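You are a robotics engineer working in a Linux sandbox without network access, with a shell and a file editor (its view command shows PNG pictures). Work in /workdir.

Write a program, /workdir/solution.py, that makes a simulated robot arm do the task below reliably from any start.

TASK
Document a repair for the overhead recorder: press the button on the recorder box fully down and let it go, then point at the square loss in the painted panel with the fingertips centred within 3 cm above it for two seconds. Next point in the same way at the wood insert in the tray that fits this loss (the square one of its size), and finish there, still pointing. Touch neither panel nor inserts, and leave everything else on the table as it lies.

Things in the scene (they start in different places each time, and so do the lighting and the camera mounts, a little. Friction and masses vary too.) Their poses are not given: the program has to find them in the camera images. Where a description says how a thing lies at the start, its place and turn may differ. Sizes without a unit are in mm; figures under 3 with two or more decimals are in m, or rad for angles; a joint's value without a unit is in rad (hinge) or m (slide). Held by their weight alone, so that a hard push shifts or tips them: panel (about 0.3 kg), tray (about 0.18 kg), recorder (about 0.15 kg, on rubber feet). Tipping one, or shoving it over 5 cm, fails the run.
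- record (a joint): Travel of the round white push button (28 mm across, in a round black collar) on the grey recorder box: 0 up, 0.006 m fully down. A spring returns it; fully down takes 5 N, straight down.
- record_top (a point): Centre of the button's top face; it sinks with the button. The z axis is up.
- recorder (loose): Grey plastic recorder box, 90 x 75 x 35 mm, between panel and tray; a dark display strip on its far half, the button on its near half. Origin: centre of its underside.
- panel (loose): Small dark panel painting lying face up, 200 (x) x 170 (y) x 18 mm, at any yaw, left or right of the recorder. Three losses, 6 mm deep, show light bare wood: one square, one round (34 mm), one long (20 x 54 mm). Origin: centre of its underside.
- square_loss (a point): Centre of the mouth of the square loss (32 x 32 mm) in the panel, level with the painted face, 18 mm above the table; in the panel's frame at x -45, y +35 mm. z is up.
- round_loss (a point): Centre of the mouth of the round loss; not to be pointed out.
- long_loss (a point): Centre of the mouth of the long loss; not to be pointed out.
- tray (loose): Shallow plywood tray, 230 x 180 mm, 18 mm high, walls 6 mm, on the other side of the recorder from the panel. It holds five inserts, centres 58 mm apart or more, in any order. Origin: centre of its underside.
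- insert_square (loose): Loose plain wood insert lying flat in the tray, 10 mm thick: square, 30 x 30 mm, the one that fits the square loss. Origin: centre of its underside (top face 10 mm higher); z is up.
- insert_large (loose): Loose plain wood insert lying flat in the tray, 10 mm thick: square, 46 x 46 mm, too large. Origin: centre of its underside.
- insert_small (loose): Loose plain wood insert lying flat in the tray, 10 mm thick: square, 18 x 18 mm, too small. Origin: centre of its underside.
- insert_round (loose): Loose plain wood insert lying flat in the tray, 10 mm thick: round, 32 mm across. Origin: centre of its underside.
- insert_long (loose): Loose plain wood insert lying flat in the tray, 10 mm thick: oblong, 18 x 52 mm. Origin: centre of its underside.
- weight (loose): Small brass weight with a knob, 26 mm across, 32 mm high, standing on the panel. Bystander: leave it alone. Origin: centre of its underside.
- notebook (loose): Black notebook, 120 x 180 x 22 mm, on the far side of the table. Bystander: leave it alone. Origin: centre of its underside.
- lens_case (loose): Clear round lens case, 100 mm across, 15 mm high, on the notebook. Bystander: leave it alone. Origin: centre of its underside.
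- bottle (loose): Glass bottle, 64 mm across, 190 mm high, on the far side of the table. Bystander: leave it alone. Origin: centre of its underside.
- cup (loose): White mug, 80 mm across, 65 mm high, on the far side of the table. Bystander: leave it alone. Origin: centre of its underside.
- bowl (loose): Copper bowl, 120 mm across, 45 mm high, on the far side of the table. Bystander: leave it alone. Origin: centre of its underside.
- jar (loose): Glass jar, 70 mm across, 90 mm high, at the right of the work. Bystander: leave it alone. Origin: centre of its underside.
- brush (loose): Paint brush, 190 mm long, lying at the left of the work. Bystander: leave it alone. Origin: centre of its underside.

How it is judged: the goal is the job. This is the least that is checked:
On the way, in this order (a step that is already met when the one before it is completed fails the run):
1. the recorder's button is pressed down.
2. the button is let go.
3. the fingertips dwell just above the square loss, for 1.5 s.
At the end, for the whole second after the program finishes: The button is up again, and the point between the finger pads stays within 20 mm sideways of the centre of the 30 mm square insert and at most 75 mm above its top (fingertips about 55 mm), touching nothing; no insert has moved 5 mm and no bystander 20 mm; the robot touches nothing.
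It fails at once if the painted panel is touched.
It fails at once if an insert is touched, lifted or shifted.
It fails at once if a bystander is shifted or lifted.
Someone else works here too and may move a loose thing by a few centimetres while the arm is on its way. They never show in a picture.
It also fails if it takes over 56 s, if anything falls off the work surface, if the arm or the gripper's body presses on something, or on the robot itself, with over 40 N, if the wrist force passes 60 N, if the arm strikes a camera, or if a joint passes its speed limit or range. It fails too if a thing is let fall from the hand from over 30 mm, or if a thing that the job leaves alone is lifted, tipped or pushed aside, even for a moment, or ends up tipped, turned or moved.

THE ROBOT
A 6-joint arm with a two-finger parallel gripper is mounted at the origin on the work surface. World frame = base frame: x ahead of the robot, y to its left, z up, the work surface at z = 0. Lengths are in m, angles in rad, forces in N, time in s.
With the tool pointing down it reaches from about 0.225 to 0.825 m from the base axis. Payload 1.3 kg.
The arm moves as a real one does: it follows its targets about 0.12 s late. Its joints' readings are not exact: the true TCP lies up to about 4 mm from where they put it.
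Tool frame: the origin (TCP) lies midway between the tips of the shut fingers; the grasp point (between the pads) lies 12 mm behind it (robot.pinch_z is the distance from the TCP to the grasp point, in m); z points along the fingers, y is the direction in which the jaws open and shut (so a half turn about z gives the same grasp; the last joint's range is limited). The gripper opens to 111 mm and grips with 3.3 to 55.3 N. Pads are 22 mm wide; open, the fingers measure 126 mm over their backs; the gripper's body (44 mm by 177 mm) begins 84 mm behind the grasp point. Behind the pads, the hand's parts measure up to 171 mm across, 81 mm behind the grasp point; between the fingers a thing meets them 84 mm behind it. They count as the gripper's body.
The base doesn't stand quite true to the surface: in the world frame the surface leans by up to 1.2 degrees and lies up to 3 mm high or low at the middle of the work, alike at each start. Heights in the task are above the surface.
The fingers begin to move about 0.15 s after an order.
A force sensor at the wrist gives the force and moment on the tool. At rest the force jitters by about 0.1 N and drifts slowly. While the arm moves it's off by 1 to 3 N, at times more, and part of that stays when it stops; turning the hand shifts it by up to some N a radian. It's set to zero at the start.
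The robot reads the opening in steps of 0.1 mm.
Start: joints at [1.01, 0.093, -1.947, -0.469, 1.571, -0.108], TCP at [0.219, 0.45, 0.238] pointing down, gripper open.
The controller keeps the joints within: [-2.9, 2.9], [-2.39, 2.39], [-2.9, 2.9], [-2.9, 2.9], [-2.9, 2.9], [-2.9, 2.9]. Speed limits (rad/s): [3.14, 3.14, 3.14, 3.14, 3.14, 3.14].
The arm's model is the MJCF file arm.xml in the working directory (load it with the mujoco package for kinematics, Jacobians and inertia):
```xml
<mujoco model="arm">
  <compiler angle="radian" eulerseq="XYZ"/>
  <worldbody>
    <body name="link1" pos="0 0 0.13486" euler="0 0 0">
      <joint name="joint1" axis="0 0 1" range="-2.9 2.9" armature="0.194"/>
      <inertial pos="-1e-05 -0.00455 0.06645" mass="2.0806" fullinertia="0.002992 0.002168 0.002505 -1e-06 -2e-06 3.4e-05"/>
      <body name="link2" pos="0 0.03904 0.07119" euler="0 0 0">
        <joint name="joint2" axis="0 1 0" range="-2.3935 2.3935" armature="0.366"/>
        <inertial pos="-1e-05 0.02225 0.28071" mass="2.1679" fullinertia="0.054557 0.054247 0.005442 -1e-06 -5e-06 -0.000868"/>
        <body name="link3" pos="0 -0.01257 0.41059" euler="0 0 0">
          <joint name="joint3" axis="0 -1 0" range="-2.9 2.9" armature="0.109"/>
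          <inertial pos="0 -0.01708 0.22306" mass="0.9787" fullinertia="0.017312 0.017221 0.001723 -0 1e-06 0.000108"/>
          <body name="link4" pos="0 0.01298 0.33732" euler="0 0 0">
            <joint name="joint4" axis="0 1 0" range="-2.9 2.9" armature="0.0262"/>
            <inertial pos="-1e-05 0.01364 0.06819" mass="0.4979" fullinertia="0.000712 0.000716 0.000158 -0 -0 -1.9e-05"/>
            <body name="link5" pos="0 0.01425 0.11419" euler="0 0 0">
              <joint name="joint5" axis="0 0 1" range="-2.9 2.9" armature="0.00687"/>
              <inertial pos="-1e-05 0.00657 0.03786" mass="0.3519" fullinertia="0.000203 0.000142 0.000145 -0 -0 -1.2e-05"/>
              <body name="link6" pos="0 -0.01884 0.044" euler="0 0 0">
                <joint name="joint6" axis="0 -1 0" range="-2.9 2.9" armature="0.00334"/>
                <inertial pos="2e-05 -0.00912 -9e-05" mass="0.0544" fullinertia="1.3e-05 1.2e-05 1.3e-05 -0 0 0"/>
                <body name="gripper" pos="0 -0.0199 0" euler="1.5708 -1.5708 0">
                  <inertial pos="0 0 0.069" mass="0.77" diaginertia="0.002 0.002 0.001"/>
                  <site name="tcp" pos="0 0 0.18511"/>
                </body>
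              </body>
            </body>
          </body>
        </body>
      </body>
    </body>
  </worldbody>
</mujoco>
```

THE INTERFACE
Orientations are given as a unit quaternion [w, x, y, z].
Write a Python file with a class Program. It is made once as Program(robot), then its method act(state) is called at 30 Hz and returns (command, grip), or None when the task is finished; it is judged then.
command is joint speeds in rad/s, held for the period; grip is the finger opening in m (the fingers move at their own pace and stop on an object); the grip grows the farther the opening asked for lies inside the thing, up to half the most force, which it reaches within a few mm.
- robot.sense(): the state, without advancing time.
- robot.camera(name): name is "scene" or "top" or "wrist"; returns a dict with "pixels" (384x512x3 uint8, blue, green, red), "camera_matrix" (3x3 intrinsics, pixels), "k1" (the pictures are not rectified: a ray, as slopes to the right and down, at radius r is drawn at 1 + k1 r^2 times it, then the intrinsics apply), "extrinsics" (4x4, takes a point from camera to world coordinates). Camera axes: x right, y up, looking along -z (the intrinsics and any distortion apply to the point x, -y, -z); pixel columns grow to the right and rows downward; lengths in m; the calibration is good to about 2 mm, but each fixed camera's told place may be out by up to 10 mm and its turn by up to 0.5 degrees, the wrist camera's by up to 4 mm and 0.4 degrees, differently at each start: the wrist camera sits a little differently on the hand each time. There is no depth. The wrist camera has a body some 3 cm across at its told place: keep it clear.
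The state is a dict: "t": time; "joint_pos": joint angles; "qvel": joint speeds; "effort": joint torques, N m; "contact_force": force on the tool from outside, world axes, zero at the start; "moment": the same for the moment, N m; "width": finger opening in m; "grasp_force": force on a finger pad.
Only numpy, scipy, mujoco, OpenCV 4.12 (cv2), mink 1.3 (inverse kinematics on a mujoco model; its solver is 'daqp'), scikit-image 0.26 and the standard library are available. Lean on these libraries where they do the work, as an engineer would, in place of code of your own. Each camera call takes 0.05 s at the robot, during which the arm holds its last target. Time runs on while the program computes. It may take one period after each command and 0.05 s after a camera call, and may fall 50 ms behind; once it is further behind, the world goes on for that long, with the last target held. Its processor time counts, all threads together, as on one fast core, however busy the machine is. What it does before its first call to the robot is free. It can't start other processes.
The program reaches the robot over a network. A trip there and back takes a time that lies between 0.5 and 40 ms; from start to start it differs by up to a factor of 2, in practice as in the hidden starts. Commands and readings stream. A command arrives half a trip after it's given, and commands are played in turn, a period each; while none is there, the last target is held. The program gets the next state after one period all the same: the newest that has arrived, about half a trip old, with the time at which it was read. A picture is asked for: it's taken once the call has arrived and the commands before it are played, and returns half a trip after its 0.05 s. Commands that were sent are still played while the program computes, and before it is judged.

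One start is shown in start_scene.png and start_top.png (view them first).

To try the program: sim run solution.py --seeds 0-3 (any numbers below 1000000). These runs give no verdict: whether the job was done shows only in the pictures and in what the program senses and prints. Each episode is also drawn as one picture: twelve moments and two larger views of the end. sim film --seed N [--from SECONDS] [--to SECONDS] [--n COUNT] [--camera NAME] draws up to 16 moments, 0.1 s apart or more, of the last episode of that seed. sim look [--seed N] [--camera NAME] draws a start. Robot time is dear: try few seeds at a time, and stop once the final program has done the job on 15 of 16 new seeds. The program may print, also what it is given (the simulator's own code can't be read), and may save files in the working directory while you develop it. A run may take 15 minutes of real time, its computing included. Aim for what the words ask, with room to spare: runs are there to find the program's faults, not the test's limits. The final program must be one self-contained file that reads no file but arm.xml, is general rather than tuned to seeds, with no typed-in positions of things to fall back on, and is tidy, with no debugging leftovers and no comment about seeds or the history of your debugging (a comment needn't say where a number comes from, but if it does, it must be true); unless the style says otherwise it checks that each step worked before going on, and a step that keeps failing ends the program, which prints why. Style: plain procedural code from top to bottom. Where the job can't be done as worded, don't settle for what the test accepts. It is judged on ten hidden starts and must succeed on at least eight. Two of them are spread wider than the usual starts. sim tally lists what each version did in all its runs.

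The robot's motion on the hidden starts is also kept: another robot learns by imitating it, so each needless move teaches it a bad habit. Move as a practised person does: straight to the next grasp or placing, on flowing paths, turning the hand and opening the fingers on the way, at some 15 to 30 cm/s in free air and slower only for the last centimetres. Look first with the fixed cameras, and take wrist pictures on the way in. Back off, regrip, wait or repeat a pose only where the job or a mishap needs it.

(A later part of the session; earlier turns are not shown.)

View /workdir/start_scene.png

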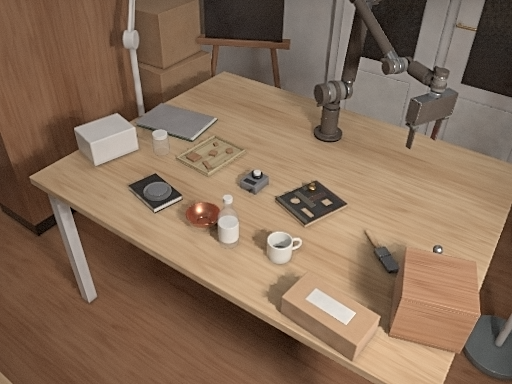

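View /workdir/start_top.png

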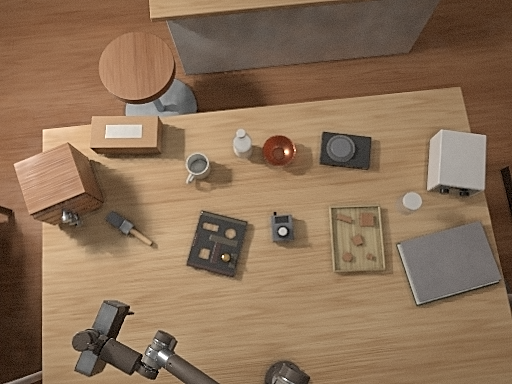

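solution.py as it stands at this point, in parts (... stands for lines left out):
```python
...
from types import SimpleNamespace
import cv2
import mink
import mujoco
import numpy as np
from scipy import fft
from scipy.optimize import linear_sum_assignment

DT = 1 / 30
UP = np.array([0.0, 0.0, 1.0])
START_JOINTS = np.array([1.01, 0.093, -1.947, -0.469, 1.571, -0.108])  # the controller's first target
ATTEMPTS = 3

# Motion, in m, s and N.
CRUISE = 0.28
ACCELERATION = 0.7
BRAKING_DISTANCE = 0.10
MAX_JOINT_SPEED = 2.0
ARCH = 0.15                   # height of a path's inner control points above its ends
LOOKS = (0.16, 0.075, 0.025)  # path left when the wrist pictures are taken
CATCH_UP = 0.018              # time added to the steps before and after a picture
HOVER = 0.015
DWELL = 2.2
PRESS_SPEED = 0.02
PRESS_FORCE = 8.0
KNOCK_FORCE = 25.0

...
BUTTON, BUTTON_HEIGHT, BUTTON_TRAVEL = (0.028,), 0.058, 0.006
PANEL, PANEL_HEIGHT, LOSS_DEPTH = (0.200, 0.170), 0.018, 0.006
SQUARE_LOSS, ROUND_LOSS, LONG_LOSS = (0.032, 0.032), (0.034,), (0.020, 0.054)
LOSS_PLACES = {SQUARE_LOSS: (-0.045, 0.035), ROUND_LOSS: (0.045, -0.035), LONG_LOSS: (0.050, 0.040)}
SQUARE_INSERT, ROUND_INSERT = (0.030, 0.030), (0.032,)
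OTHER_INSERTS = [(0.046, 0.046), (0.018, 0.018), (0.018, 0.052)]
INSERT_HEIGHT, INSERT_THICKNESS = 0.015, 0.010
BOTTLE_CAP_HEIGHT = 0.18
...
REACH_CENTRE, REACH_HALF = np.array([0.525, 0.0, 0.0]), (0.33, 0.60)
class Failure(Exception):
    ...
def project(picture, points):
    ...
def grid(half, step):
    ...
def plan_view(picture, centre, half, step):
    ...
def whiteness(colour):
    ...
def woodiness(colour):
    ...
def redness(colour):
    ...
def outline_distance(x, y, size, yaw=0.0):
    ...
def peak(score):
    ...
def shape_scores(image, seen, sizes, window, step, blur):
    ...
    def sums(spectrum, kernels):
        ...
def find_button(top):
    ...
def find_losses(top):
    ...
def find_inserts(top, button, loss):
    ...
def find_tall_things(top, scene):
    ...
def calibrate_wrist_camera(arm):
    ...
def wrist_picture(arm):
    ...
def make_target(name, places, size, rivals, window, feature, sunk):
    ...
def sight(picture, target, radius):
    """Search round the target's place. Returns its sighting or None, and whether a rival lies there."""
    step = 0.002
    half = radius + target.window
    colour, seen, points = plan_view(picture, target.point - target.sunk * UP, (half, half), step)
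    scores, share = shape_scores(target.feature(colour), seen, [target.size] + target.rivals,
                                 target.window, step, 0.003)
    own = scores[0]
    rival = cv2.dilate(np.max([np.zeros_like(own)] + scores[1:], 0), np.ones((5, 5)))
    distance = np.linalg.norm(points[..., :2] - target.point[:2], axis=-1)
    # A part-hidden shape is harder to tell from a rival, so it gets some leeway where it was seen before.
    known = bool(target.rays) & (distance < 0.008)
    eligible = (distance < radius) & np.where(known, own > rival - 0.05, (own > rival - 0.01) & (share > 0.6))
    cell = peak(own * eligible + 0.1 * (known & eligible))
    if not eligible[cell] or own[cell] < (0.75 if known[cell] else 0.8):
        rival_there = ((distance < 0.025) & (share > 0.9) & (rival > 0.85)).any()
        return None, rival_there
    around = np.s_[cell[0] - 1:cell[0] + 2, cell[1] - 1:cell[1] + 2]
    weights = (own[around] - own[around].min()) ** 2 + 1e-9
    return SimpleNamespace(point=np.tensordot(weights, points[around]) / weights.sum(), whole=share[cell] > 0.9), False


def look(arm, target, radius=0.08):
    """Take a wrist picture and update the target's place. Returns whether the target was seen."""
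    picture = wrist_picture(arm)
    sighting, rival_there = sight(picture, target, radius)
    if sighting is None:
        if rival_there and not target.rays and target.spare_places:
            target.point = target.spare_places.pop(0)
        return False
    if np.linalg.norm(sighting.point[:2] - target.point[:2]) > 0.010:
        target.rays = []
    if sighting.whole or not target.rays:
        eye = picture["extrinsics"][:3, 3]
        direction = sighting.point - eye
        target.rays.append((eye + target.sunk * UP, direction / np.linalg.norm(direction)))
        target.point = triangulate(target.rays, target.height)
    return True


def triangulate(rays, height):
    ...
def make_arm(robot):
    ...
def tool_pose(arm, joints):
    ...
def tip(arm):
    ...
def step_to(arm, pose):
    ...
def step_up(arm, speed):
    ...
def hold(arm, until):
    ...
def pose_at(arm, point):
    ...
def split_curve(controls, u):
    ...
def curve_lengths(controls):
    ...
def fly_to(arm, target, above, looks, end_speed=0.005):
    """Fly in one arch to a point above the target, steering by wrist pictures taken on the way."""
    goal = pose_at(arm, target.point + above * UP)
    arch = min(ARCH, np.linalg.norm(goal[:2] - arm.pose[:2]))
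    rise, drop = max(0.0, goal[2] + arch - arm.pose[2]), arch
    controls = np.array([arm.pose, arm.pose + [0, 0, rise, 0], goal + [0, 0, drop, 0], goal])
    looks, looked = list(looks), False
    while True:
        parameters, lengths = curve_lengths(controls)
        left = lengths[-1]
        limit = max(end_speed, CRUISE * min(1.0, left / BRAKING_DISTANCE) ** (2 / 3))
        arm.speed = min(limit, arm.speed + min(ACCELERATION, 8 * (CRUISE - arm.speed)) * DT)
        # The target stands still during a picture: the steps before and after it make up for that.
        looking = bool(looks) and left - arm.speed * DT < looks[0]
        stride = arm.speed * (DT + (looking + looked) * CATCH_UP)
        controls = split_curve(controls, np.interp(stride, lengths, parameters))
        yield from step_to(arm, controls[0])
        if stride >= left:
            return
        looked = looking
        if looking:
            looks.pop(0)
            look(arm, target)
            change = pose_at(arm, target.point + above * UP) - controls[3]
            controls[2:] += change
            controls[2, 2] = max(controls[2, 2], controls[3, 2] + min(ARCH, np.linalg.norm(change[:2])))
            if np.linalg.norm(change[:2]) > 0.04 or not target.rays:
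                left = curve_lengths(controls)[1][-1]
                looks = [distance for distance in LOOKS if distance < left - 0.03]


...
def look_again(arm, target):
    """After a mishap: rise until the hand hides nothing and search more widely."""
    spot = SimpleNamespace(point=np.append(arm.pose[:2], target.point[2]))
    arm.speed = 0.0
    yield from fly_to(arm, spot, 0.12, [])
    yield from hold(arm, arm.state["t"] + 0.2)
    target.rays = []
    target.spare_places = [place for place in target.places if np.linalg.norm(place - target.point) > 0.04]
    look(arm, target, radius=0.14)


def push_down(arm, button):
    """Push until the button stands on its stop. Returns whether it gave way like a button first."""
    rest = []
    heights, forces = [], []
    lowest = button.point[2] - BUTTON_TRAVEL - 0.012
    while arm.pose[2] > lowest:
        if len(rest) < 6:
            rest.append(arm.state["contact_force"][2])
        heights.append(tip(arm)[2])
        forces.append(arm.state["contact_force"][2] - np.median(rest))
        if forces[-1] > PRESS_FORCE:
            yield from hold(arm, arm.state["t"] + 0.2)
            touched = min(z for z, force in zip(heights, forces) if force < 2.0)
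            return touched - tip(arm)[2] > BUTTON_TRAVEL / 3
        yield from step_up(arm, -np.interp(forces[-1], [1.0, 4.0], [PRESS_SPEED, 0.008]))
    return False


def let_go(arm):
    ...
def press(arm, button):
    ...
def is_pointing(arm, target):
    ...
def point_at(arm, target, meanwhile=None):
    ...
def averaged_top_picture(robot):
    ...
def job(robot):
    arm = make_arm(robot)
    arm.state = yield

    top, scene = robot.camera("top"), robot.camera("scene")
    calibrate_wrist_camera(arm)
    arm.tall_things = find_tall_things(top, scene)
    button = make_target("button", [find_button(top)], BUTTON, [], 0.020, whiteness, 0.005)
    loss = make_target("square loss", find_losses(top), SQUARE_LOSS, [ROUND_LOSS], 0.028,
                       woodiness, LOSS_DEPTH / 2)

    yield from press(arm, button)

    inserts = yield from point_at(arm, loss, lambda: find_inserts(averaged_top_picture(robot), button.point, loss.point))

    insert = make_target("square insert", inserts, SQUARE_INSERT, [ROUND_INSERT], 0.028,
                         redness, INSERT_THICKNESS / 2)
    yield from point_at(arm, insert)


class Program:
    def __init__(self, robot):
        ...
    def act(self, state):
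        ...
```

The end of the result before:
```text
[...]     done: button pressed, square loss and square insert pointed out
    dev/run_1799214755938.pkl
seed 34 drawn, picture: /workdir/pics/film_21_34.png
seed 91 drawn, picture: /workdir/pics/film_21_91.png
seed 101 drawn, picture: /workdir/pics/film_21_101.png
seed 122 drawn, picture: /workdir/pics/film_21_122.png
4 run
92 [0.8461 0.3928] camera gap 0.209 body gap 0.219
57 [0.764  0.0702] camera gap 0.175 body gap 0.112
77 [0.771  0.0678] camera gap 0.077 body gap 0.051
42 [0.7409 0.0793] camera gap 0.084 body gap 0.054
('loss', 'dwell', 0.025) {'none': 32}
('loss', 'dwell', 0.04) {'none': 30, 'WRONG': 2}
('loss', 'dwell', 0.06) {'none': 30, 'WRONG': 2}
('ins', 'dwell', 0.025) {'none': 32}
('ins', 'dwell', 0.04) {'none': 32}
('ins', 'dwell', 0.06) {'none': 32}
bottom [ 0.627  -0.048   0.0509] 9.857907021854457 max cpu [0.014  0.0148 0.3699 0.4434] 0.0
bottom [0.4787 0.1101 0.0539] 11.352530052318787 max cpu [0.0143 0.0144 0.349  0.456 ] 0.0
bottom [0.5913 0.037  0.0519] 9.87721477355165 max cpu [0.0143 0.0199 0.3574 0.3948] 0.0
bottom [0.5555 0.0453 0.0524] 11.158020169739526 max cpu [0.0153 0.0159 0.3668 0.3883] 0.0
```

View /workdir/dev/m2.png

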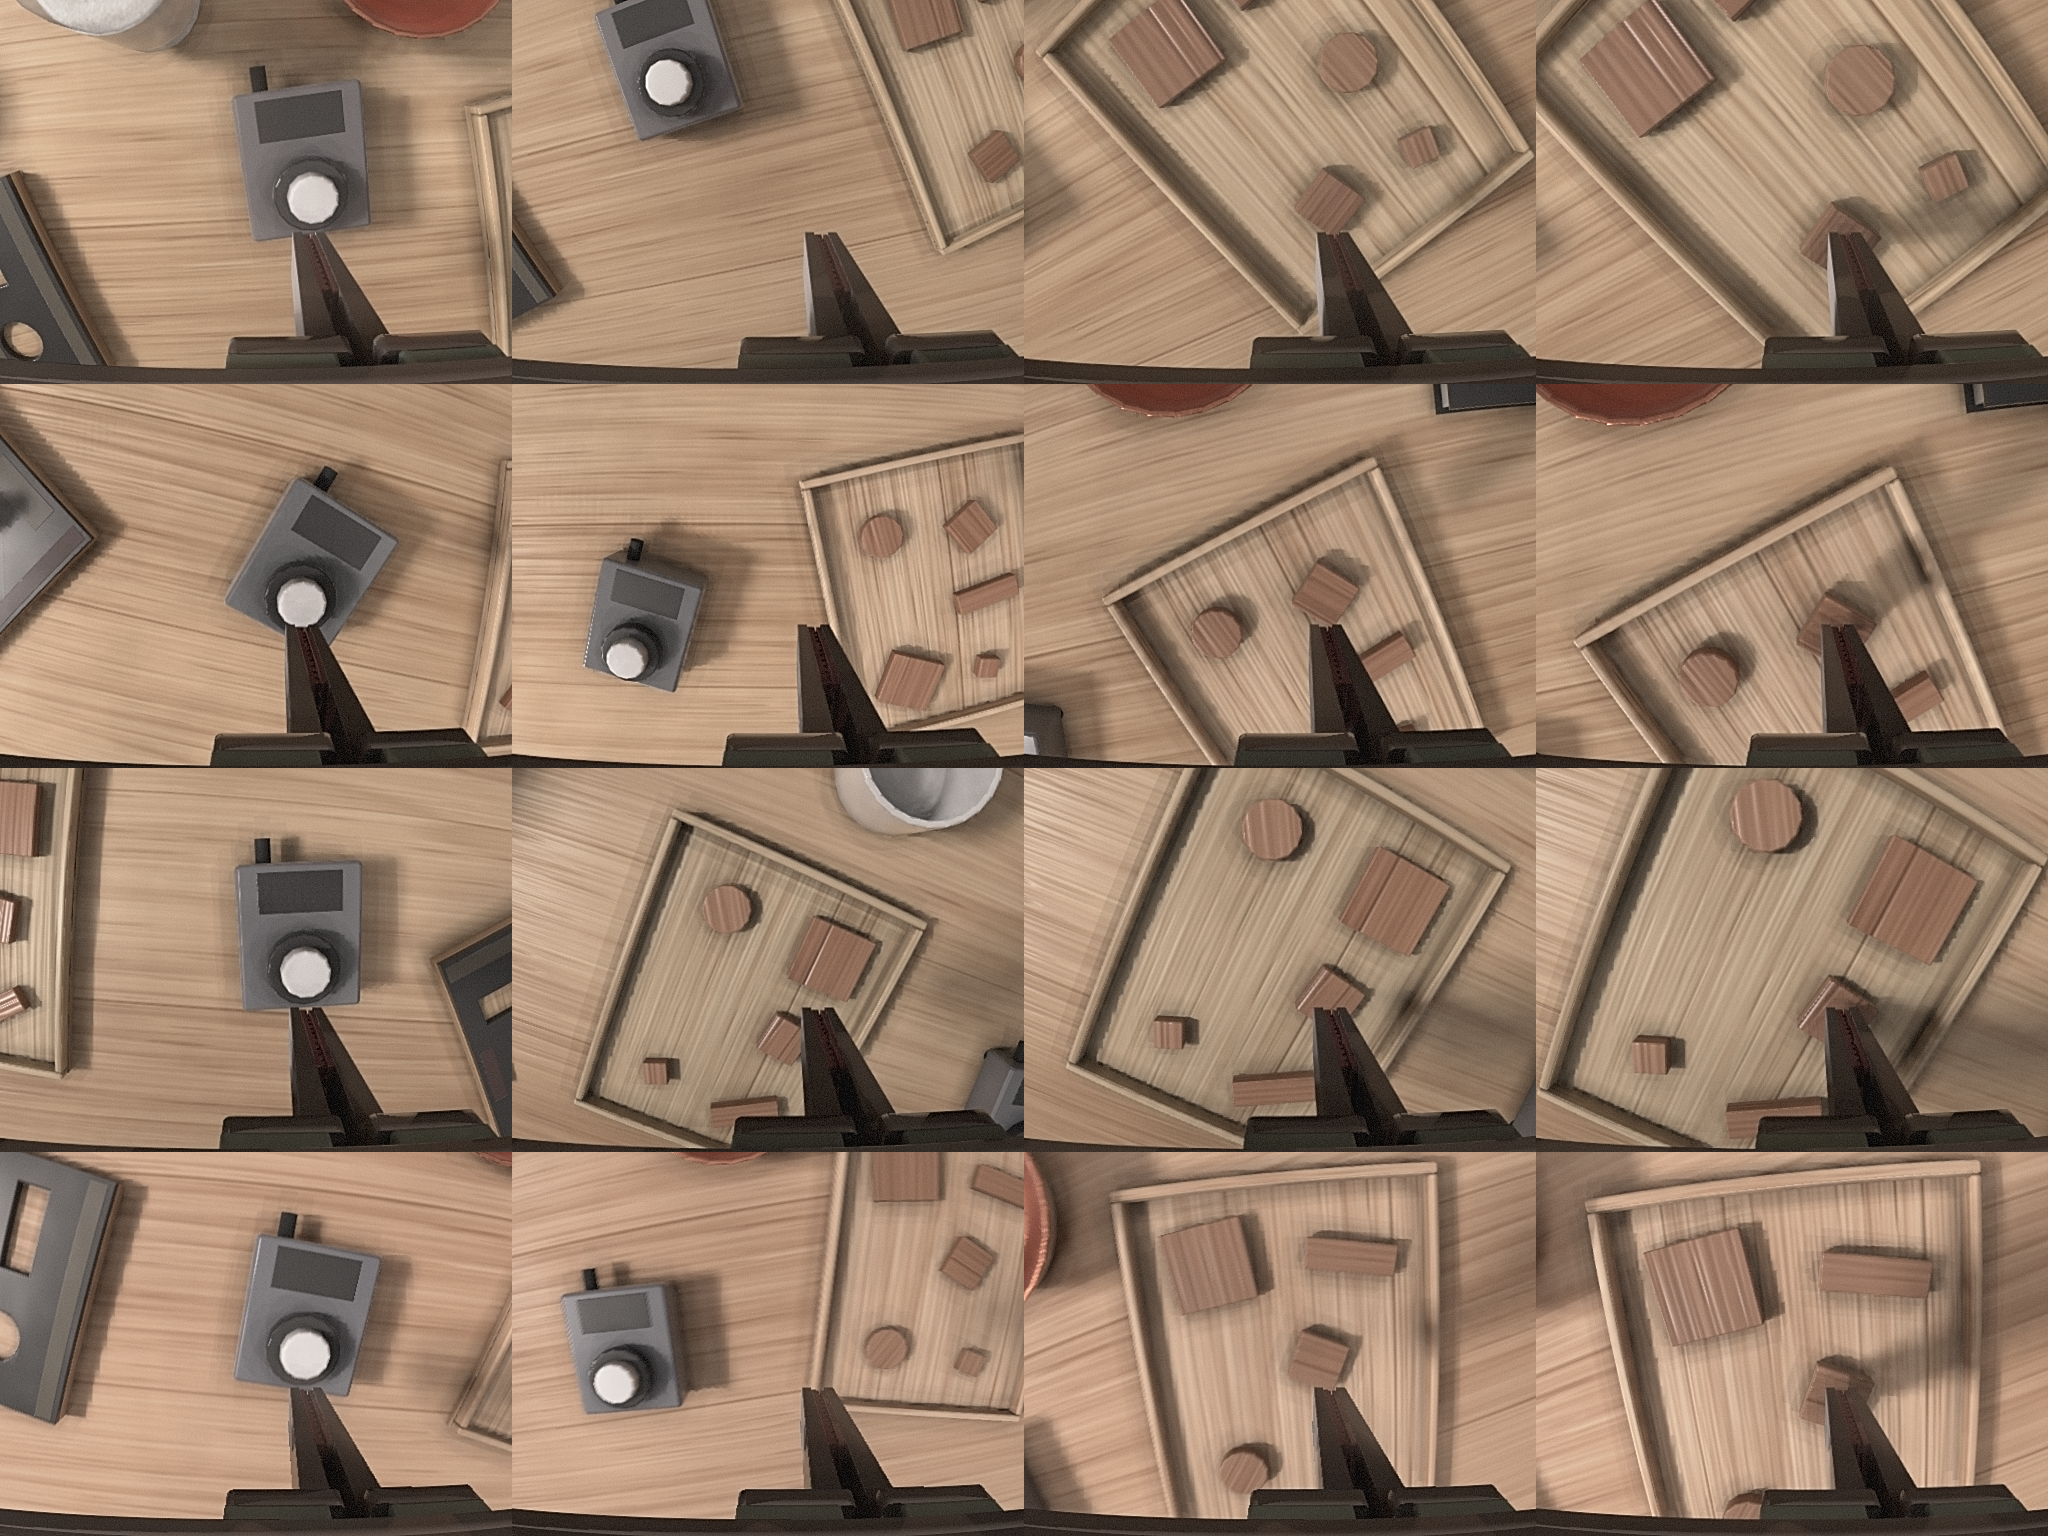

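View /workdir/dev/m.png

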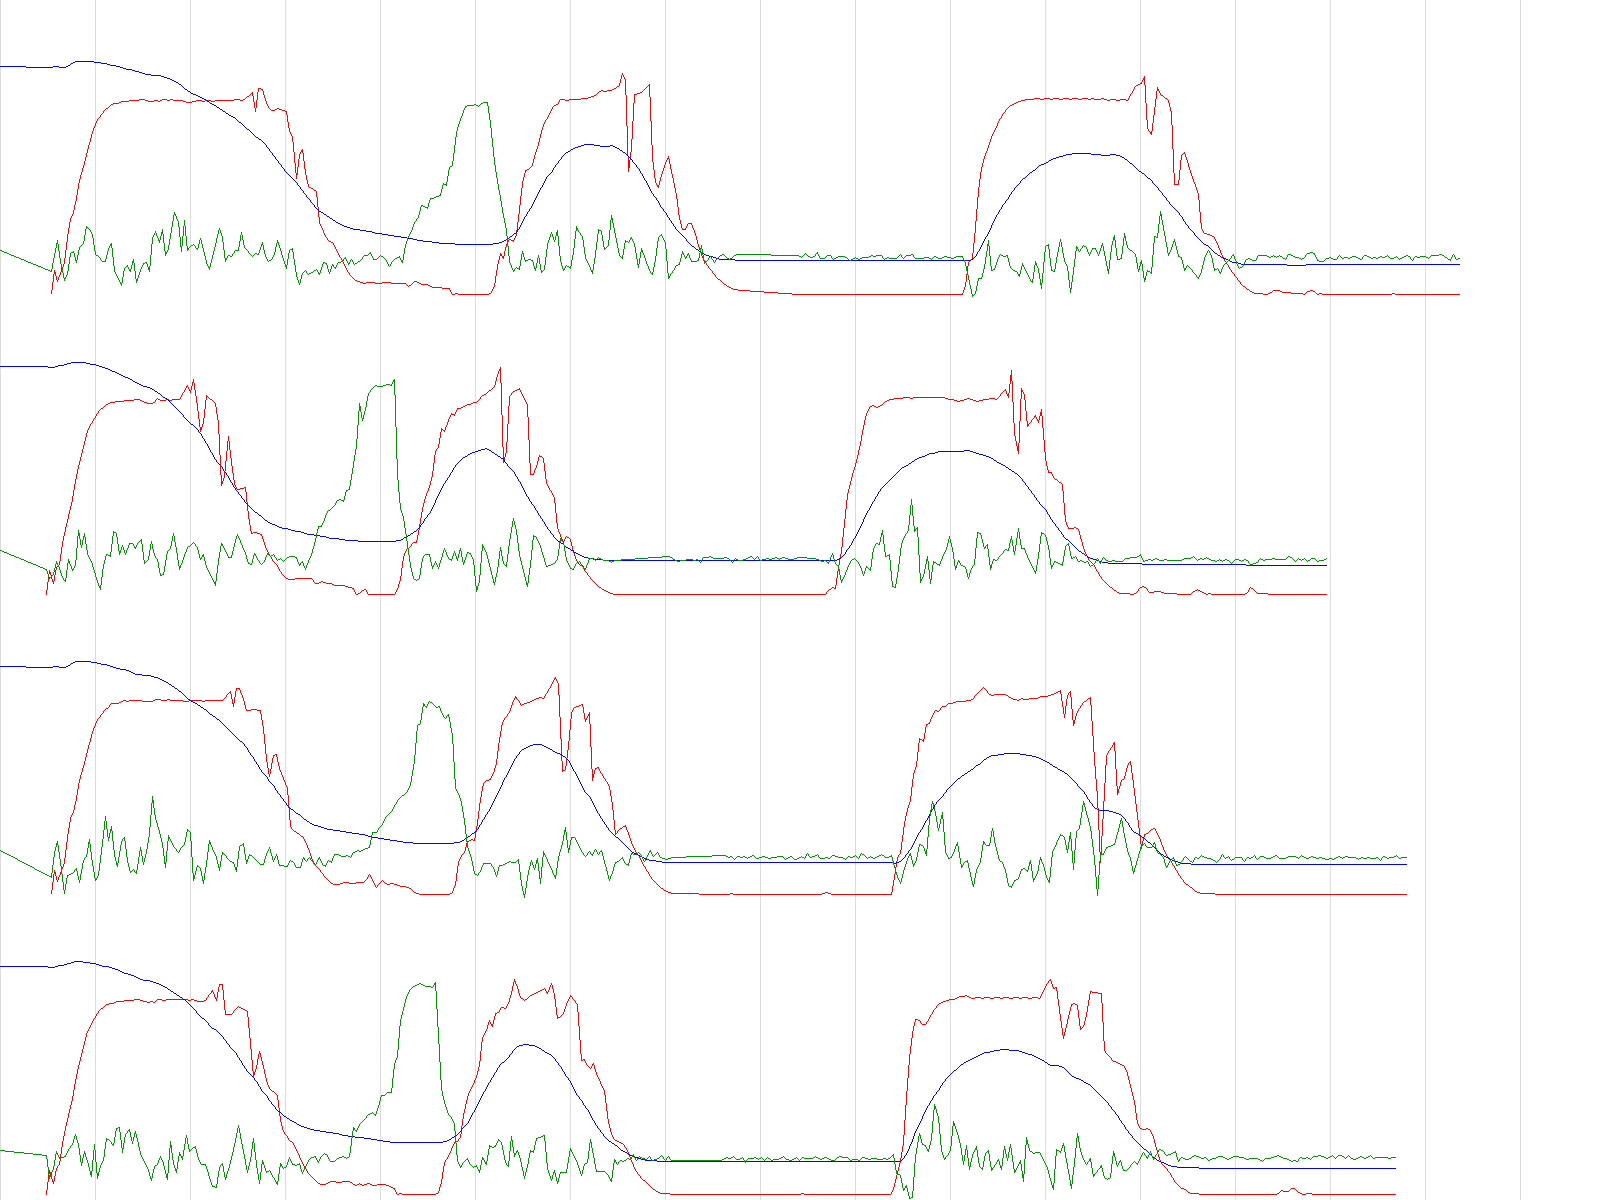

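```bash
cd /workdir; python - <<'E'
s=open('solution.py').read()
def rep(a,b):
    global s
    assert a in s,a
    s=s.replace(a,b)
rep("CATCH_UP = 0.018 ","CATCH_UP = 0.025 ");rep("CRUISE = 0.28","CRUISE = 0.27")
rep("""    rise, drop = max(0.0, goal[2] + arch - arm.pose[2]), arch
    controls = np.array([arm.pose, arm.pose + [0, 0, rise, 0], goal + [0, 0, drop, 0], goal])""","""    rise = max(0.0, goal[2] + arch - arm.pose[2])
    controls = np.array([arm.pose, arm.pose + [0, 0, rise, 0], goal + [0, 0, arch, 0], goal])""")
rep("# The target stands still during a picture","# The command stream pauses for a picture")
rep("""            change = pose_at(""","""            # Bend the rest of the path to the new goal, still coming in from above.
            change = pose_at(""")
rep("""    inserts = yield from point_at(arm, loss, lambda: find_inserts(averaged_top_picture(robot), button.point, loss.point))
""","""    # The tray is searched during the dwell, when the arm stands still on the other side.
    inserts = yield from point_at(
        arm, loss, meanwhile=lambda: find_inserts(averaged_top_picture(robot), button.point, loss.point))
""")
rep("""    loss = make_target("square loss", find_losses(top), SQUARE_LOSS, [ROUND_LOSS], 0.028,
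                       woodiness, LOSS_DEPTH / 2)""","""    loss = make_target("square loss", find_losses(top), SQUARE_LOSS, rivals=[ROUND_LOSS],
                       window=0.028, feature=woodiness, sunk=LOSS_DEPTH / 2)""")
rep("BUTTON, [], 0.020, whiteness, 0.005)","BUTTON, rivals=[],\n                         window=0.020, feature=whiteness, sunk=0.005)")
rep("""SQUARE_INSERT, [ROUND_INSERT], 0.028,
                         redness, INSERT_THICKNESS / 2)""","""SQUARE_INSERT, rivals=[ROUND_INSERT],
                         window=0.028, feature=redness, sunk=INSERT_THICKNESS / 2)""")
rep("""    rest = []
    heights, forces = [], []""","""    rest, heights, forces = [], [], []""")
rep("""    spot = SimpleNamespace(point=np.append(arm.pose[:2], target.point[2]))
    arm.speed = 0.0
    yield from fly_to(arm, spot,""","""    here = SimpleNamespace(point=np.append(arm.pose[:2], target.point[2]))
    arm.speed = 0.0
    yield from fly_to(arm, here,""")
rep("""    if np.linalg.norm(sighting.point[:2] - target.point[:2]) > 0.010:
        target.rays = []""","""    if np.linalg.norm(sighting.point[:2] - target.point[:2]) > 0.010:
        target.rays = []  # it has been moved: the earlier sightings no longer hold""")
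rep("""    return SimpleNamespace(point=np.tensordot(weights, points[around]) / weights.sum(), whole=share[cell] > 0.9), False""","""    point = np.tensordot(weights, points[around]) / weights.sum()
    return SimpleNamespace(point=point, whole=share[cell] > 0.9), False""")
open('solution.py','w').write(s)
E
cat solution.py; sim run solution.py --seeds 1000-1007
```

```text
"""Press the recorder's button, point at the square loss, then point at the insert that fits it.

The fixed cameras give rough places. Wrist pictures taken on the way in refine them and follow
a thing that has been moved. Shapes are found by correlation in pictures redrawn as plan views.
Functions that move the arm are generators: they yield a command and are sent the next state.
"""
from types import SimpleNamespace

import cv2
import mink
import mujoco
import numpy as np
from scipy import fft
from scipy.optimize import linear_sum_assignment

DT = 1 / 30
UP = np.array([0.0, 0.0, 1.0])
START_JOINTS = np.array([1.01, 0.093, -1.947, -0.469, 1.571, -0.108])  # the controller's first target
ATTEMPTS = 3

# Motion, in m, s and N.
CRUISE = 0.27
ACCELERATION = 0.7
BRAKING_DISTANCE = 0.10
MAX_JOINT_SPEED = 2.0
ARCH = 0.15                   # height of a path's inner control points above its ends
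LOOKS = (0.16, 0.075, 0.025)  # path left when the wrist pictures are taken
CATCH_UP = 0.025              # time added to the steps before and after a picture
HOVER = 0.015
DWELL = 2.2
PRESS_SPEED = 0.02
PRESS_FORCE = 8.0
KNOCK_FORCE = 25.0

# Sizes in m: one figure is a diameter, two are the sides of a rectangle.
BUTTON, BUTTON_HEIGHT, BUTTON_TRAVEL = (0.028,), 0.058, 0.006
PANEL, PANEL_HEIGHT, LOSS_DEPTH = (0.200, 0.170), 0.018, 0.006
SQUARE_LOSS, ROUND_LOSS, LONG_LOSS = (0.032, 0.032), (0.034,), (0.020, 0.054)
LOSS_PLACES = {SQUARE_LOSS: (-0.045, 0.035), ROUND_LOSS: (0.045, -0.035), LONG_LOSS: (0.050, 0.040)}
SQUARE_INSERT, ROUND_INSERT = (0.030, 0.030), (0.032,)
OTHER_INSERTS = [(0.046, 0.046), (0.018, 0.018), (0.018, 0.052)]
INSERT_HEIGHT, INSERT_THICKNESS = 0.015, 0.010
BOTTLE_CAP_HEIGHT = 0.18

# The part of the table that is searched: what the arm reaches ahead of itself.
REACH_CENTRE, REACH_HALF = np.array([0.525, 0.0, 0.0]), (0.33, 0.60)


class Failure(Exception):
    """A step could not be done; the message says why."""


# ---------------------------------------------------------------- pictures

def project(picture, points):
    """Pixel (column, row) at which each world point is drawn."""
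    pose, k = picture["extrinsics"], picture["camera_matrix"]
    local = (points - pose[:3, 3]) @ pose[:3, :3]
    x, y = local[..., 0] / -local[..., 2], local[..., 1] / local[..., 2]
    stretch = 1 + picture["k1"] * (x * x + y * y)
    return np.stack([k[0, 0] * x * stretch + k[0, 2], k[1, 1] * y * stretch + k[1, 2]], -1)


def grid(half, step):
    axes = [np.arange(-round(h / step), round(h / step) + 1) * step for h in half]
    return np.meshgrid(*axes, indexing="ij")


def plan_view(picture, centre, half, step):
    """Redraw a picture on a level plane: log colours, which cells were seen, and the cells' places."""
    x, y = grid(half, step)
    points = np.stack([x, y, np.zeros_like(x)], -1) + centre
    pixels = project(picture, points).astype(np.float32)
    colour = cv2.remap(picture["pixels"].astype(np.float32), pixels, None, cv2.INTER_LINEAR)
    clear = picture.get("clear", np.ones(picture["pixels"].shape[:2], np.float32))
    seen = cv2.remap(clear, pixels, None, cv2.INTER_LINEAR) > 0.99
    return np.log(colour + 8), seen.astype(np.float32), points


def whiteness(colour):
    return colour[..., 0]


def woodiness(colour):
    """Red less blue: high on bare wood, near zero on the paint, with or without glare."""
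    return (np.exp(colour[..., 2]) - np.exp(colour[..., 0])) / 200


def redness(colour):
    return colour[..., 2] - colour[..., 1]


def outline_distance(x, y, size, yaw=0.0):
    """Distance from a shape's outline, negative inside."""
    if len(size) == 1:
        return np.hypot(x, y) - size[0] / 2
    c, s = np.cos(yaw), np.sin(yaw)
    return np.maximum(abs(c * x + s * y) - size[0] / 2, abs(c * y - s * x) - size[1] / 2)


def peak(score):
    return np.unravel_index(score.argmax(), score.shape)


def shape_scores(image, seen, sizes, window, step, blur):
    """For each shape, its normalised correlation with the seen cells round each place.

    The best of all yaws and of slightly different scales counts, since side faces add to a block
    and walls hide part of a hollow. Also returns the share of each place's window that was seen.
    """
    x, y = (axis.astype(np.float32) for axis in grid((window, window), step))
    disc = (np.hypot(x, y) <= window).astype(np.float32)
    pad = len(disc) // 2
    padded = [fft.next_fast_len(n + pad, real=True) for n in image.shape]
    image = (image - image.mean()) * seen
    ones, values, squares = fft.rfft2(np.array([seen, image, image * image]), padded)

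    def sums(spectrum, kernels):
        return fft.irfft2(spectrum * kernels, padded)[..., pad:pad + image.shape[0], pad:pad + image.shape[1]]

    whole = fft.rfft2(disc, padded)
    count = np.maximum(sums(ones, whole), 1)
    mean = sums(values, whole) / count
    variance = np.maximum(sums(squares, whole) / count - mean ** 2, 3e-4)
    share = count / disc.sum()
    scores = []
    for size in sizes:
        period = 1 if len(size) == 1 else 90 if size[0] == size[1] else 180
        distances = [outline_distance(x, y, np.multiply(size, scale), yaw)
                     for yaw in np.radians(np.arange(0, period, 15)) for scale in (0.92, 1.0, 1.08)]
        shapes = np.clip(0.5 - np.array(distances, np.float32) / blur, 0, 1) * disc
        spectra = fft.rfft2(shapes, padded)
        shape_mean = sums(ones, spectra) / count
        shape_variance = np.maximum(sums(ones, fft.rfft2(shapes ** 2, padded)) / count - shape_mean ** 2, 0.07)
        covariance = sums(values, spectra) / count - mean * shape_mean
        scores.append((covariance / np.sqrt(variance * shape_variance)).max(0) * (share > 0.3))
    return scores, share


# ---------------------------------------------------------------- fixed cameras

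def find_button(top):
    """The button is the white disc in a black collar."""
    colour, _, points = plan_view(top, REACH_CENTRE + BUTTON_HEIGHT * UP, REACH_HALF, 0.003)
    distance = outline_distance(*grid((0.021, 0.021), 0.003), BUTTON)
    disc, collar = distance < -0.002, (distance > 0.002) & (distance < 0.007)
    contrast = cv2.filter2D(whiteness(colour), -1, disc / disc.sum() - collar / collar.sum())
    if contrast.max() < 0.8:
        raise Failure("the recorder's button is not in the top picture")
    return points[peak(contrast)]


def find_losses(top):
    """Places of the panel's square loss and of the round one, which looks much like it from afar."""
    colour, _, points = plan_view(top, REACH_CENTRE + PANEL_HEIGHT * UP, REACH_HALF, 0.005)
    # Bare wood is high in both cues; brass and white things are so in only one.
    image = sum(np.minimum(cue / np.median(cue), 1) for cue in (woodiness(colour), np.exp(whiteness(colour))))
    x, y = grid((0.145, 0.145), 0.005)
    best_contrast, best_places = 0.0, None
    for yaw in np.radians(np.arange(0, 360, 7.5)):
        turn = np.array([[np.cos(yaw), -np.sin(yaw)], [np.sin(yaw), np.cos(yaw)]])
        places = {size: turn @ place for size, place in LOSS_PLACES.items()}
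        losses = [outline_distance(x - p[0], y - p[1], size, yaw) < 0 for size, p in places.items()]
        distance = outline_distance(x, y, PANEL, yaw)
        paint, margin = (distance < 0) & ~np.any(losses, 0), (distance > 0) & (distance < 0.012)
        # Each loss, and the table round the panel, must stand out from the paint.
        contrasts = [cv2.filter2D(image, -1, wood / wood.sum() - paint / paint.sum()) for wood in losses + [margin]]
        contrast = (np.min(contrasts, 0) + np.mean(contrasts, 0)) / 2
        if contrast.max() > best_contrast:
            best_contrast = contrast.max()
            best_places = [points[peak(contrast)] + np.append(places[size], 0) for size in (SQUARE_LOSS, ROUND_LOSS)]
    if best_contrast < 0.25:
        raise Failure("the panel is not in the top picture")
    return best_places


def find_inserts(top, button, loss):
    """Places of the square insert and of the round one, which looks much like it from afar."""
    side = np.sign(button[1] - loss[1])
    centre = np.array([REACH_CENTRE[0], button[1] + 0.29 * side, INSERT_HEIGHT])
    colour, seen, points = plan_view(top, centre, (REACH_HALF[0], 0.27), 0.002)
    sizes = [SQUARE_INSERT, ROUND_INSERT] + OTHER_INSERTS
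    scores, _ = shape_scores(redness(colour), seen, sizes, 0.028, 0.002, 0.008)
    best = np.max(scores, 0)
    peaks = (best == cv2.dilate(best, np.ones((31, 31)))) & (best > 0.6)
    places = points[peaks]
    fits = np.array([cv2.dilate(score, np.ones((3, 3)))[peaks] for score in scores])
    # Give each of the five shapes a peak of its own, all within one tray's span.
    best_fit, best_places = 0.0, None
    for place in places:
        group = np.flatnonzero(np.linalg.norm(places - place, axis=1) < 0.18)
        shapes, members = linear_sum_assignment(fits[:, group], maximize=True)
        fit = fits[shapes, group[members]].sum()
        if len(group) >= len(sizes) and fit > best_fit:
            best_fit, best_places = fit, places[group[members]]
    if best_fit < 0.7 * len(sizes):
        raise Failure("the tray's inserts are not in the top picture")
    return list(best_places[:2])


def find_tall_things(top, scene):
    """Places (x, y) that both fixed cameras see white at the height of the bottle's cap."""
    white = []
    for picture in (top, scene):
        colour, seen, points = plan_view(picture, REACH_CENTRE + BOTTLE_CAP_HEIGHT * UP, REACH_HALF, 0.005)
        blue = whiteness(colour)
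        pale = (colour[..., 2] - blue < 0.15) & (blue > np.median(blue[seen > 0]) + 0.3)
        white.append(pale.astype(np.uint8))
    both = white[0] & cv2.dilate(white[1], np.ones((9, 9)))
    return points[both > 0][:, :2]


# ---------------------------------------------------------------- wrist camera

def calibrate_wrist_camera(arm):
    """Find how the camera sits on the hand from the corner of the open left finger's pad.

    Stores the correction to the camera's told place, and which pixels the shut hand leaves clear.
    """
    picture = arm.robot.camera("wrist")
    state = arm.robot.sense()
    camera = np.linalg.inv(tool_pose(arm, state["joint_pos"])) @ picture["extrinsics"]
    in_hand = dict(picture, extrinsics=camera)
    corner = np.array([0.011, -state["width"] / 2, 0.0])
    expected = project(in_hand, corner)
    left, top = np.round(expected).astype(int) - 22
    patch = cv2.cvtColor(picture["pixels"][top:top + 45, left:left + 45], cv2.COLOR_BGR2GRAY)
    finger = cv2.threshold(patch, 0, 1, cv2.THRESH_BINARY_INV | cv2.THRESH_OTSU)[1]
    finger = cv2.morphologyEx(finger, cv2.MORPH_OPEN, np.ones((3, 3)))
    rows = np.flatnonzero(finger.any(1))
    if len(rows) and 3 < rows[0] < 38:
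        found = np.array([left + np.flatnonzero(finger[rows[0]:rows[0] + 6].any(0))[-1] + 0.5, top + rows[0] - 0.5])
        depth = (camera[:3, 3] - corner) @ camera[:3, 2]
        right, down = (found - expected) * depth / picture["camera_matrix"][0, 0]
        arm.camera_shift = np.array([-right, down, 0.0])
    camera[:3, 3] += camera[:3, :3] @ arm.camera_shift
    arm.camera_offset = camera[:2, 3]

    fingers = np.array([[x, y * width, z] for x in (-0.013, 0.013) for y in (-1, 1)
                        for width, z in ((0.009, 0.001), (0.016, -0.085))])
    arm.clear = np.ones(picture["pixels"].shape[:2], np.float32)
    cv2.fillConvexPoly(arm.clear, cv2.convexHull(np.round(project(in_hand, fingers)).astype(np.int32)), 0)
    arm.clear[int(project(in_hand, np.array([0.012, 0.0, -0.074]))[1]):] = 0


def wrist_picture(arm):
    picture = arm.robot.camera("wrist")
    pose = picture["extrinsics"].copy()
    pose[:3, 3] += pose[:3, :3] @ arm.camera_shift
    return dict(picture, extrinsics=pose, clear=arm.clear)


def make_target(name, places, size, rivals, window, feature, sunk):
    """A thing to go to, with its possible places, the likeliest first.

    `point` is the centre of its top; the patch the camera sees lies `sunk` lower. `rivals` are
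    the shapes it could be mistaken for, and `rays` the sightings that fix its place.
    """
    return SimpleNamespace(name=name, places=places, point=places[0], spare_places=places[1:], height=places[0][2],
                           size=size, rivals=rivals, window=window, feature=feature, sunk=sunk, rays=[])


def sight(picture, target, radius):
    """Search round the target's place. Returns its sighting or None, and whether a rival lies there."""
    step = 0.002
    half = radius + target.window
    colour, seen, points = plan_view(picture, target.point - target.sunk * UP, (half, half), step)
    scores, share = shape_scores(target.feature(colour), seen, [target.size] + target.rivals,
                                 target.window, step, 0.003)
    own = scores[0]
    rival = cv2.dilate(np.max([np.zeros_like(own)] + scores[1:], 0), np.ones((5, 5)))
    distance = np.linalg.norm(points[..., :2] - target.point[:2], axis=-1)
    # A part-hidden shape is harder to tell from a rival, so it gets some leeway where it was seen before.
    known = bool(target.rays) & (distance < 0.008)
    eligible = (distance < radius) & np.where(known, own > rival - 0.05, (own > rival - 0.01) & (share > 0.6))
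    cell = peak(own * eligible + 0.1 * (known & eligible))
    if not eligible[cell] or own[cell] < (0.75 if known[cell] else 0.8):
        rival_there = ((distance < 0.025) & (share > 0.9) & (rival > 0.85)).any()
        return None, rival_there
    around = np.s_[cell[0] - 1:cell[0] + 2, cell[1] - 1:cell[1] + 2]
    weights = (own[around] - own[around].min()) ** 2 + 1e-9
    point = np.tensordot(weights, points[around]) / weights.sum()
    return SimpleNamespace(point=point, whole=share[cell] > 0.9), False


def look(arm, target, radius=0.08):
    """Take a wrist picture and update the target's place. Returns whether the target was seen."""
    picture = wrist_picture(arm)
    sighting, rival_there = sight(picture, target, radius)
    if sighting is None:
        if rival_there and not target.rays and target.spare_places:
            target.point = target.spare_places.pop(0)
        return False
    if np.linalg.norm(sighting.point[:2] - target.point[:2]) > 0.010:
        target.rays = []  # it has been moved: the earlier sightings no longer hold
    if sighting.whole or not target.rays:
        eye = picture["extrinsics"][:3, 3]
        direction = sighting.point - eye
        target.rays.append((eye + target.sunk * UP, direction / np.linalg.norm(direction)))
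        target.point = triangulate(target.rays, target.height)
    return True


def triangulate(rays, height):
    """The point nearest to the rays (the later ones count more), drawn weakly to the expected height."""
    rows, values = [0.15 * UP[None]], [[0.15 * height]]
    for age, (eye, direction) in enumerate(reversed(rays)):
        across = (np.eye(3) - np.outer(direction, direction)) / (1 + 0.5 * age)
        rows.append(across)
        values.append(across @ eye)
    point = np.linalg.lstsq(np.vstack(rows), np.concatenate(values), rcond=None)[0]
    point[2] = np.clip(point[2], height - 0.010, height + 0.010)
    return point


# ---------------------------------------------------------------- motion

def make_arm(robot):
    model = mujoco.MjModel.from_xml_path("arm.xml")
    arm = SimpleNamespace(robot=robot, state=None, speed=0.0, camera_shift=np.zeros(3),
                          commanded=mink.Configuration(model, START_JOINTS), measured=mink.Configuration(model),
                          task=mink.FrameTask("tcp", "site", position_cost=1.0, orientation_cost=0.3))
    start = tool_pose(arm, START_JOINTS)
    arm.pose = np.append(start[:3, 3], np.arctan2(start[1, 0], start[0, 0]))  # commanded x, y, z, yaw
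    return arm


def tool_pose(arm, joints):
    arm.measured.update(joints)
    return arm.measured.get_transform_frame_to_world("tcp", "site").as_matrix()


def tip(arm):
    return tool_pose(arm, arm.state["joint_pos"])[:3, 3]


def step_to(arm, pose):
    """One period: move the shut, downward hand to the pose (x, y, z, yaw)."""
    c, s = np.cos(pose[3]), np.sin(pose[3])
    rotation = mink.SO3.from_matrix(np.array([[c, s, 0], [s, -c, 0], [0, 0, -1]]))
    arm.task.set_target(mink.SE3.from_rotation_and_translation(rotation, pose[:3]))
    before = arm.commanded.q.copy()
    for _ in range(2):
        arm.commanded.integrate_inplace(mink.solve_ik(arm.commanded, [arm.task], DT, "daqp", damping=1e-6), DT)
    speeds = (arm.commanded.q - before) / DT
    speeds /= max(1.0, abs(speeds).max() / MAX_JOINT_SPEED)
    arm.commanded.update(before + speeds * DT)
    arm.pose = pose
    arm.state = yield speeds, 0.0
    if np.linalg.norm(arm.state["contact_force"]) > KNOCK_FORCE:
        raise Failure("the hand met something it should not have")


def step_up(arm, speed):
    arm.speed = abs(speed)
    yield from step_to(arm, arm.pose + [0, 0, speed * DT, 0])


def hold(arm, until):
    arm.speed = 0.0
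    while arm.state["t"] < until:
        yield from step_to(arm, arm.pose)


def pose_at(arm, point):
    """The hand's pose at a point: facing away from the base, or turned just enough to clear the bottle."""
    turns = np.radians(sorted(range(-70, 71, 5), key=abs))
    yaws = np.arctan2(point[1], point[0]) + turns[:, None]
    dx, dy = (arm.tall_things - point[:2]).T
    x, y = np.cos(yaws) * dx + np.sin(yaws) * dy, np.sin(yaws) * dx - np.cos(yaws) * dy
    from_camera = np.hypot(x - arm.camera_offset[0], y - arm.camera_offset[1]) - 0.02
    from_body = outline_distance(x, y, (0.044, 0.177)) - 0.015
    gaps = np.minimum(from_camera, from_body).min(1, initial=0.025)
    return np.append(point, yaws[np.argmax(gaps - 0.005 * abs(turns)), 0])


def split_curve(controls, u):
    """Control points of what is left of a cubic Bezier curve after the parameter u."""
    points, rest = controls, [controls[-1]]
    while len(points) > 1:
        points = (1 - u) * points[:-1] + u * points[1:]
        rest.insert(0, points[-1])
    return np.array(rest)


def curve_lengths(controls):
    """Parameters along a cubic Bezier curve, and the distance along it at each."""
    u = np.linspace(0, 1, 80)
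    points = np.stack([(1 - u) ** 3, 3 * u * (1 - u) ** 2, 3 * u * u * (1 - u), u ** 3], 1) @ controls[:, :3]
    return u, np.append(0, np.cumsum(np.linalg.norm(np.diff(points, axis=0), axis=1)))


def fly_to(arm, target, above, looks, end_speed=0.005):
    """Fly in one arch to a point above the target, steering by wrist pictures taken on the way."""
    goal = pose_at(arm, target.point + above * UP)
    arch = min(ARCH, np.linalg.norm(goal[:2] - arm.pose[:2]))
    rise = max(0.0, goal[2] + arch - arm.pose[2])
    controls = np.array([arm.pose, arm.pose + [0, 0, rise, 0], goal + [0, 0, arch, 0], goal])
    looks, looked = list(looks), False
    while True:
        parameters, lengths = curve_lengths(controls)
        left = lengths[-1]
        limit = max(end_speed, CRUISE * min(1.0, left / BRAKING_DISTANCE) ** (2 / 3))
        arm.speed = min(limit, arm.speed + min(ACCELERATION, 8 * (CRUISE - arm.speed)) * DT)
        # The command stream pauses for a picture: the steps before and after it make up for that.
        looking = bool(looks) and left - arm.speed * DT < looks[0]
        stride = arm.speed * (DT + (looking + looked) * CATCH_UP)
        controls = split_curve(controls, np.interp(stride, lengths, parameters))
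        yield from step_to(arm, controls[0])
        if stride >= left:
            return
        looked = looking
        if looking:
            looks.pop(0)
            look(arm, target)
            # Bend the rest of the path to the new goal, still coming in from above.
            change = pose_at(arm, target.point + above * UP) - controls[3]
            controls[2:] += change
            controls[2, 2] = max(controls[2, 2], controls[3, 2] + min(ARCH, np.linalg.norm(change[:2])))
            if np.linalg.norm(change[:2]) > 0.04 or not target.rays:
                left = curve_lengths(controls)[1][-1]
                looks = [distance for distance in LOOKS if distance < left - 0.03]


# ---------------------------------------------------------------- the job's steps

def look_again(arm, target):
    """After a mishap: rise until the hand hides nothing and search more widely."""
    here = SimpleNamespace(point=np.append(arm.pose[:2], target.point[2]))
    arm.speed = 0.0
    yield from fly_to(arm, here, 0.12, [])
    yield from hold(arm, arm.state["t"] + 0.2)
    target.rays = []
    target.spare_places = [place for place in target.places if np.linalg.norm(place - target.point) > 0.04]
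    look(arm, target, radius=0.14)


def push_down(arm, button):
    """Push until the button stands on its stop. Returns whether it gave way like a button first."""
    rest, heights, forces = [], [], []
    lowest = button.point[2] - BUTTON_TRAVEL - 0.012
    while arm.pose[2] > lowest:
        if len(rest) < 6:
            rest.append(arm.state["contact_force"][2])
        heights.append(tip(arm)[2])
        forces.append(arm.state["contact_force"][2] - np.median(rest))
        if forces[-1] > PRESS_FORCE:
            yield from hold(arm, arm.state["t"] + 0.2)
            touched = min(z for z, force in zip(heights, forces) if force < 2.0)
            return touched - tip(arm)[2] > BUTTON_TRAVEL / 3
        yield from step_up(arm, -np.interp(forces[-1], [1.0, 4.0], [PRESS_SPEED, 0.008]))
    return False


def let_go(arm):
    """Rise off the button; the next flight carries on from this speed."""
    pushing, clear_height = arm.state["contact_force"][2], tip(arm)[2] + BUTTON_TRAVEL
    deadline = arm.state["t"] + 1.0
    while tip(arm)[2] < clear_height or arm.state["contact_force"][2] > pushing - 3.0:
        if arm.state["t"] > deadline:
            raise Failure("the hand did not come free of the button")
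        yield from step_up(arm, min(0.10, arm.speed + ACCELERATION * DT))


def press(arm, button):
    for _ in range(ATTEMPTS):
        yield from fly_to(arm, button, 0.006, LOOKS, PRESS_SPEED)
        if button.rays and (yield from push_down(arm, button)):
            yield from let_go(arm)
            return
        print("the button was missed: looking again")
        yield from look_again(arm, button)
    raise Failure("the button could not be pressed")


def is_pointing(arm, target):
    """Whether the target is still seen where the fingertips hover."""
    seen = look(arm, target, radius=0.02)
    return seen and np.linalg.norm(tip(arm) - target.point - HOVER * UP) < 0.007


def point_at(arm, target, meanwhile=None):
    """Hover over the target for the dwell time. Returns what `meanwhile`, called during the dwell, returns."""
    for _ in range(ATTEMPTS):
        yield from fly_to(arm, target, HOVER, LOOKS)
        yield from hold(arm, arm.state["t"] + 0.2)
        end = arm.state["t"] + DWELL
        if target.rays and is_pointing(arm, target):
            result = meanwhile() if meanwhile else None
            yield from hold(arm, end - 0.1)
            if is_pointing(arm, target):
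                return result
        print(f"the {target.name} is not under the fingertips: looking again")
        yield from look_again(arm, target)
    raise Failure(f"the {target.name} could not be pointed at")


def averaged_top_picture(robot):
    pictures = [robot.camera("top") for _ in range(3)]
    return dict(pictures[0], pixels=np.mean([picture["pixels"] for picture in pictures], 0))


def job(robot):
    arm = make_arm(robot)
    arm.state = yield

    top, scene = robot.camera("top"), robot.camera("scene")
    calibrate_wrist_camera(arm)
    arm.tall_things = find_tall_things(top, scene)
    button = make_target("button", [find_button(top)], BUTTON, rivals=[],
                         window=0.020, feature=whiteness, sunk=0.005)
    loss = make_target("square loss", find_losses(top), SQUARE_LOSS, rivals=[ROUND_LOSS],
                       window=0.028, feature=woodiness, sunk=LOSS_DEPTH / 2)

    yield from press(arm, button)

    # The tray is searched during the dwell, when the arm stands still on the other side.
    inserts = yield from point_at(
        arm, loss, meanwhile=lambda: find_inserts(averaged_top_picture(robot), button.point, loss.point))

    insert = make_target("square insert", inserts, SQUARE_INSERT, rivals=[ROUND_INSERT],
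                         window=0.028, feature=redness, sunk=INSERT_THICKNESS / 2)
    yield from point_at(arm, insert)


class Program:
    def __init__(self, robot):
        cv2.setNumThreads(1)
        self.steps = job(robot)
        next(self.steps)

    def act(self, state):
        try:
            return self.steps.send(state)
        except StopIteration:
            print("done: button pressed, square loss and square insert pointed out")
        except Failure as failure:
            print(f"stopped: {failure}")
        return None
seed 1000: ran (15.88 s, 0.68 s of it while the program computed)
  peaks (forces smoothed over 0.04 s; joint_speed as a share of its limit): {'wrist_N': 10.56, 'joint_speed': 0.21}
  printed:
    done: button pressed, square loss and square insert pointed out
seed 1001: ran (15.37 s, 0.61 s of it while the program computed)
  peaks (forces smoothed over 0.04 s; joint_speed as a share of its limit): {'wrist_N': 10.83, 'joint_speed': 0.25}
  printed:
    done: button pressed, square loss and square insert pointed out
seed 1002: ran (15.62 s, 0.62 s of it while the program computed)
  peaks (forces smoothed over 0.04 s; joint_speed as a share of its limit): {'wrist_N': 11.81, 'joint_speed': 0.2}
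  printed:
    done: button pressed, square loss and square insert pointed out
seed 1003: ran (15.68 s, 0.68 s of it while the program computed)
  peaks (forces smoothed over 0.04 s; joint_speed as a share of its limit): {'wrist_N': 10.88, 'joint_speed': 0.24}
  printed:
    done: button pressed, square loss and square insert pointed out
seed 1004: ran (16.4 s, 0.61 s of it while the program computed)
  peaks (forces smoothed over 0.04 s; joint_speed as a share of its limit): {'wrist_N': 9.95, 'joint_speed': 0.19}
  printed:
    done: button pressed, square loss and square insert pointed out
seed 1005: ran (16.76 s, 0.6 s of it while the program computed)
  peaks (forces smoothed over 0.04 s; joint_speed as a share of its limit): {'wrist_N': 9.41, 'joint_speed': 0.19}
  printed:
    done: button pressed, square loss and square insert pointed out
seed 1006: ran (15.25 s, 0.62 s of it while the program computed)
  peaks (forces smoothed over 0.04 s; joint_speed as a share of its limit): {'wrist_N': 14.08, 'joint_speed': 0.24}
  printed:
    done: button pressed, square loss and square insert pointed out
seed 1007: ran (15.79 s, 0.57 s of it while the program computed)
  peaks (forces smoothed over 0.04 s; joint_speed as a share of its limit): {'wrist_N': 11.45, 'joint_speed': 0.18}
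  printed:
    done: button pressed, square loss and square insert pointed out
seed 1000 drawn, picture: /workdir/pics/film_29_1000.png
seed 1001 drawn, picture: /workdir/pics/film_29_1001.png
seed 1002 drawn, picture: /workdir/pics/film_29_1002.png
seed 1003 drawn, picture: /workdir/pics/film_29_1003.png
seed 1004 drawn, picture: /workdir/pics/film_29_1004.png
seed 1005 drawn, picture: /workdir/pics/film_29_1005.png
seed 1006 drawn, picture: /workdir/pics/film_29_1006.png
seed 1007 drawn, picture: /workdir/pics/film_29_1007.png
8 run
```

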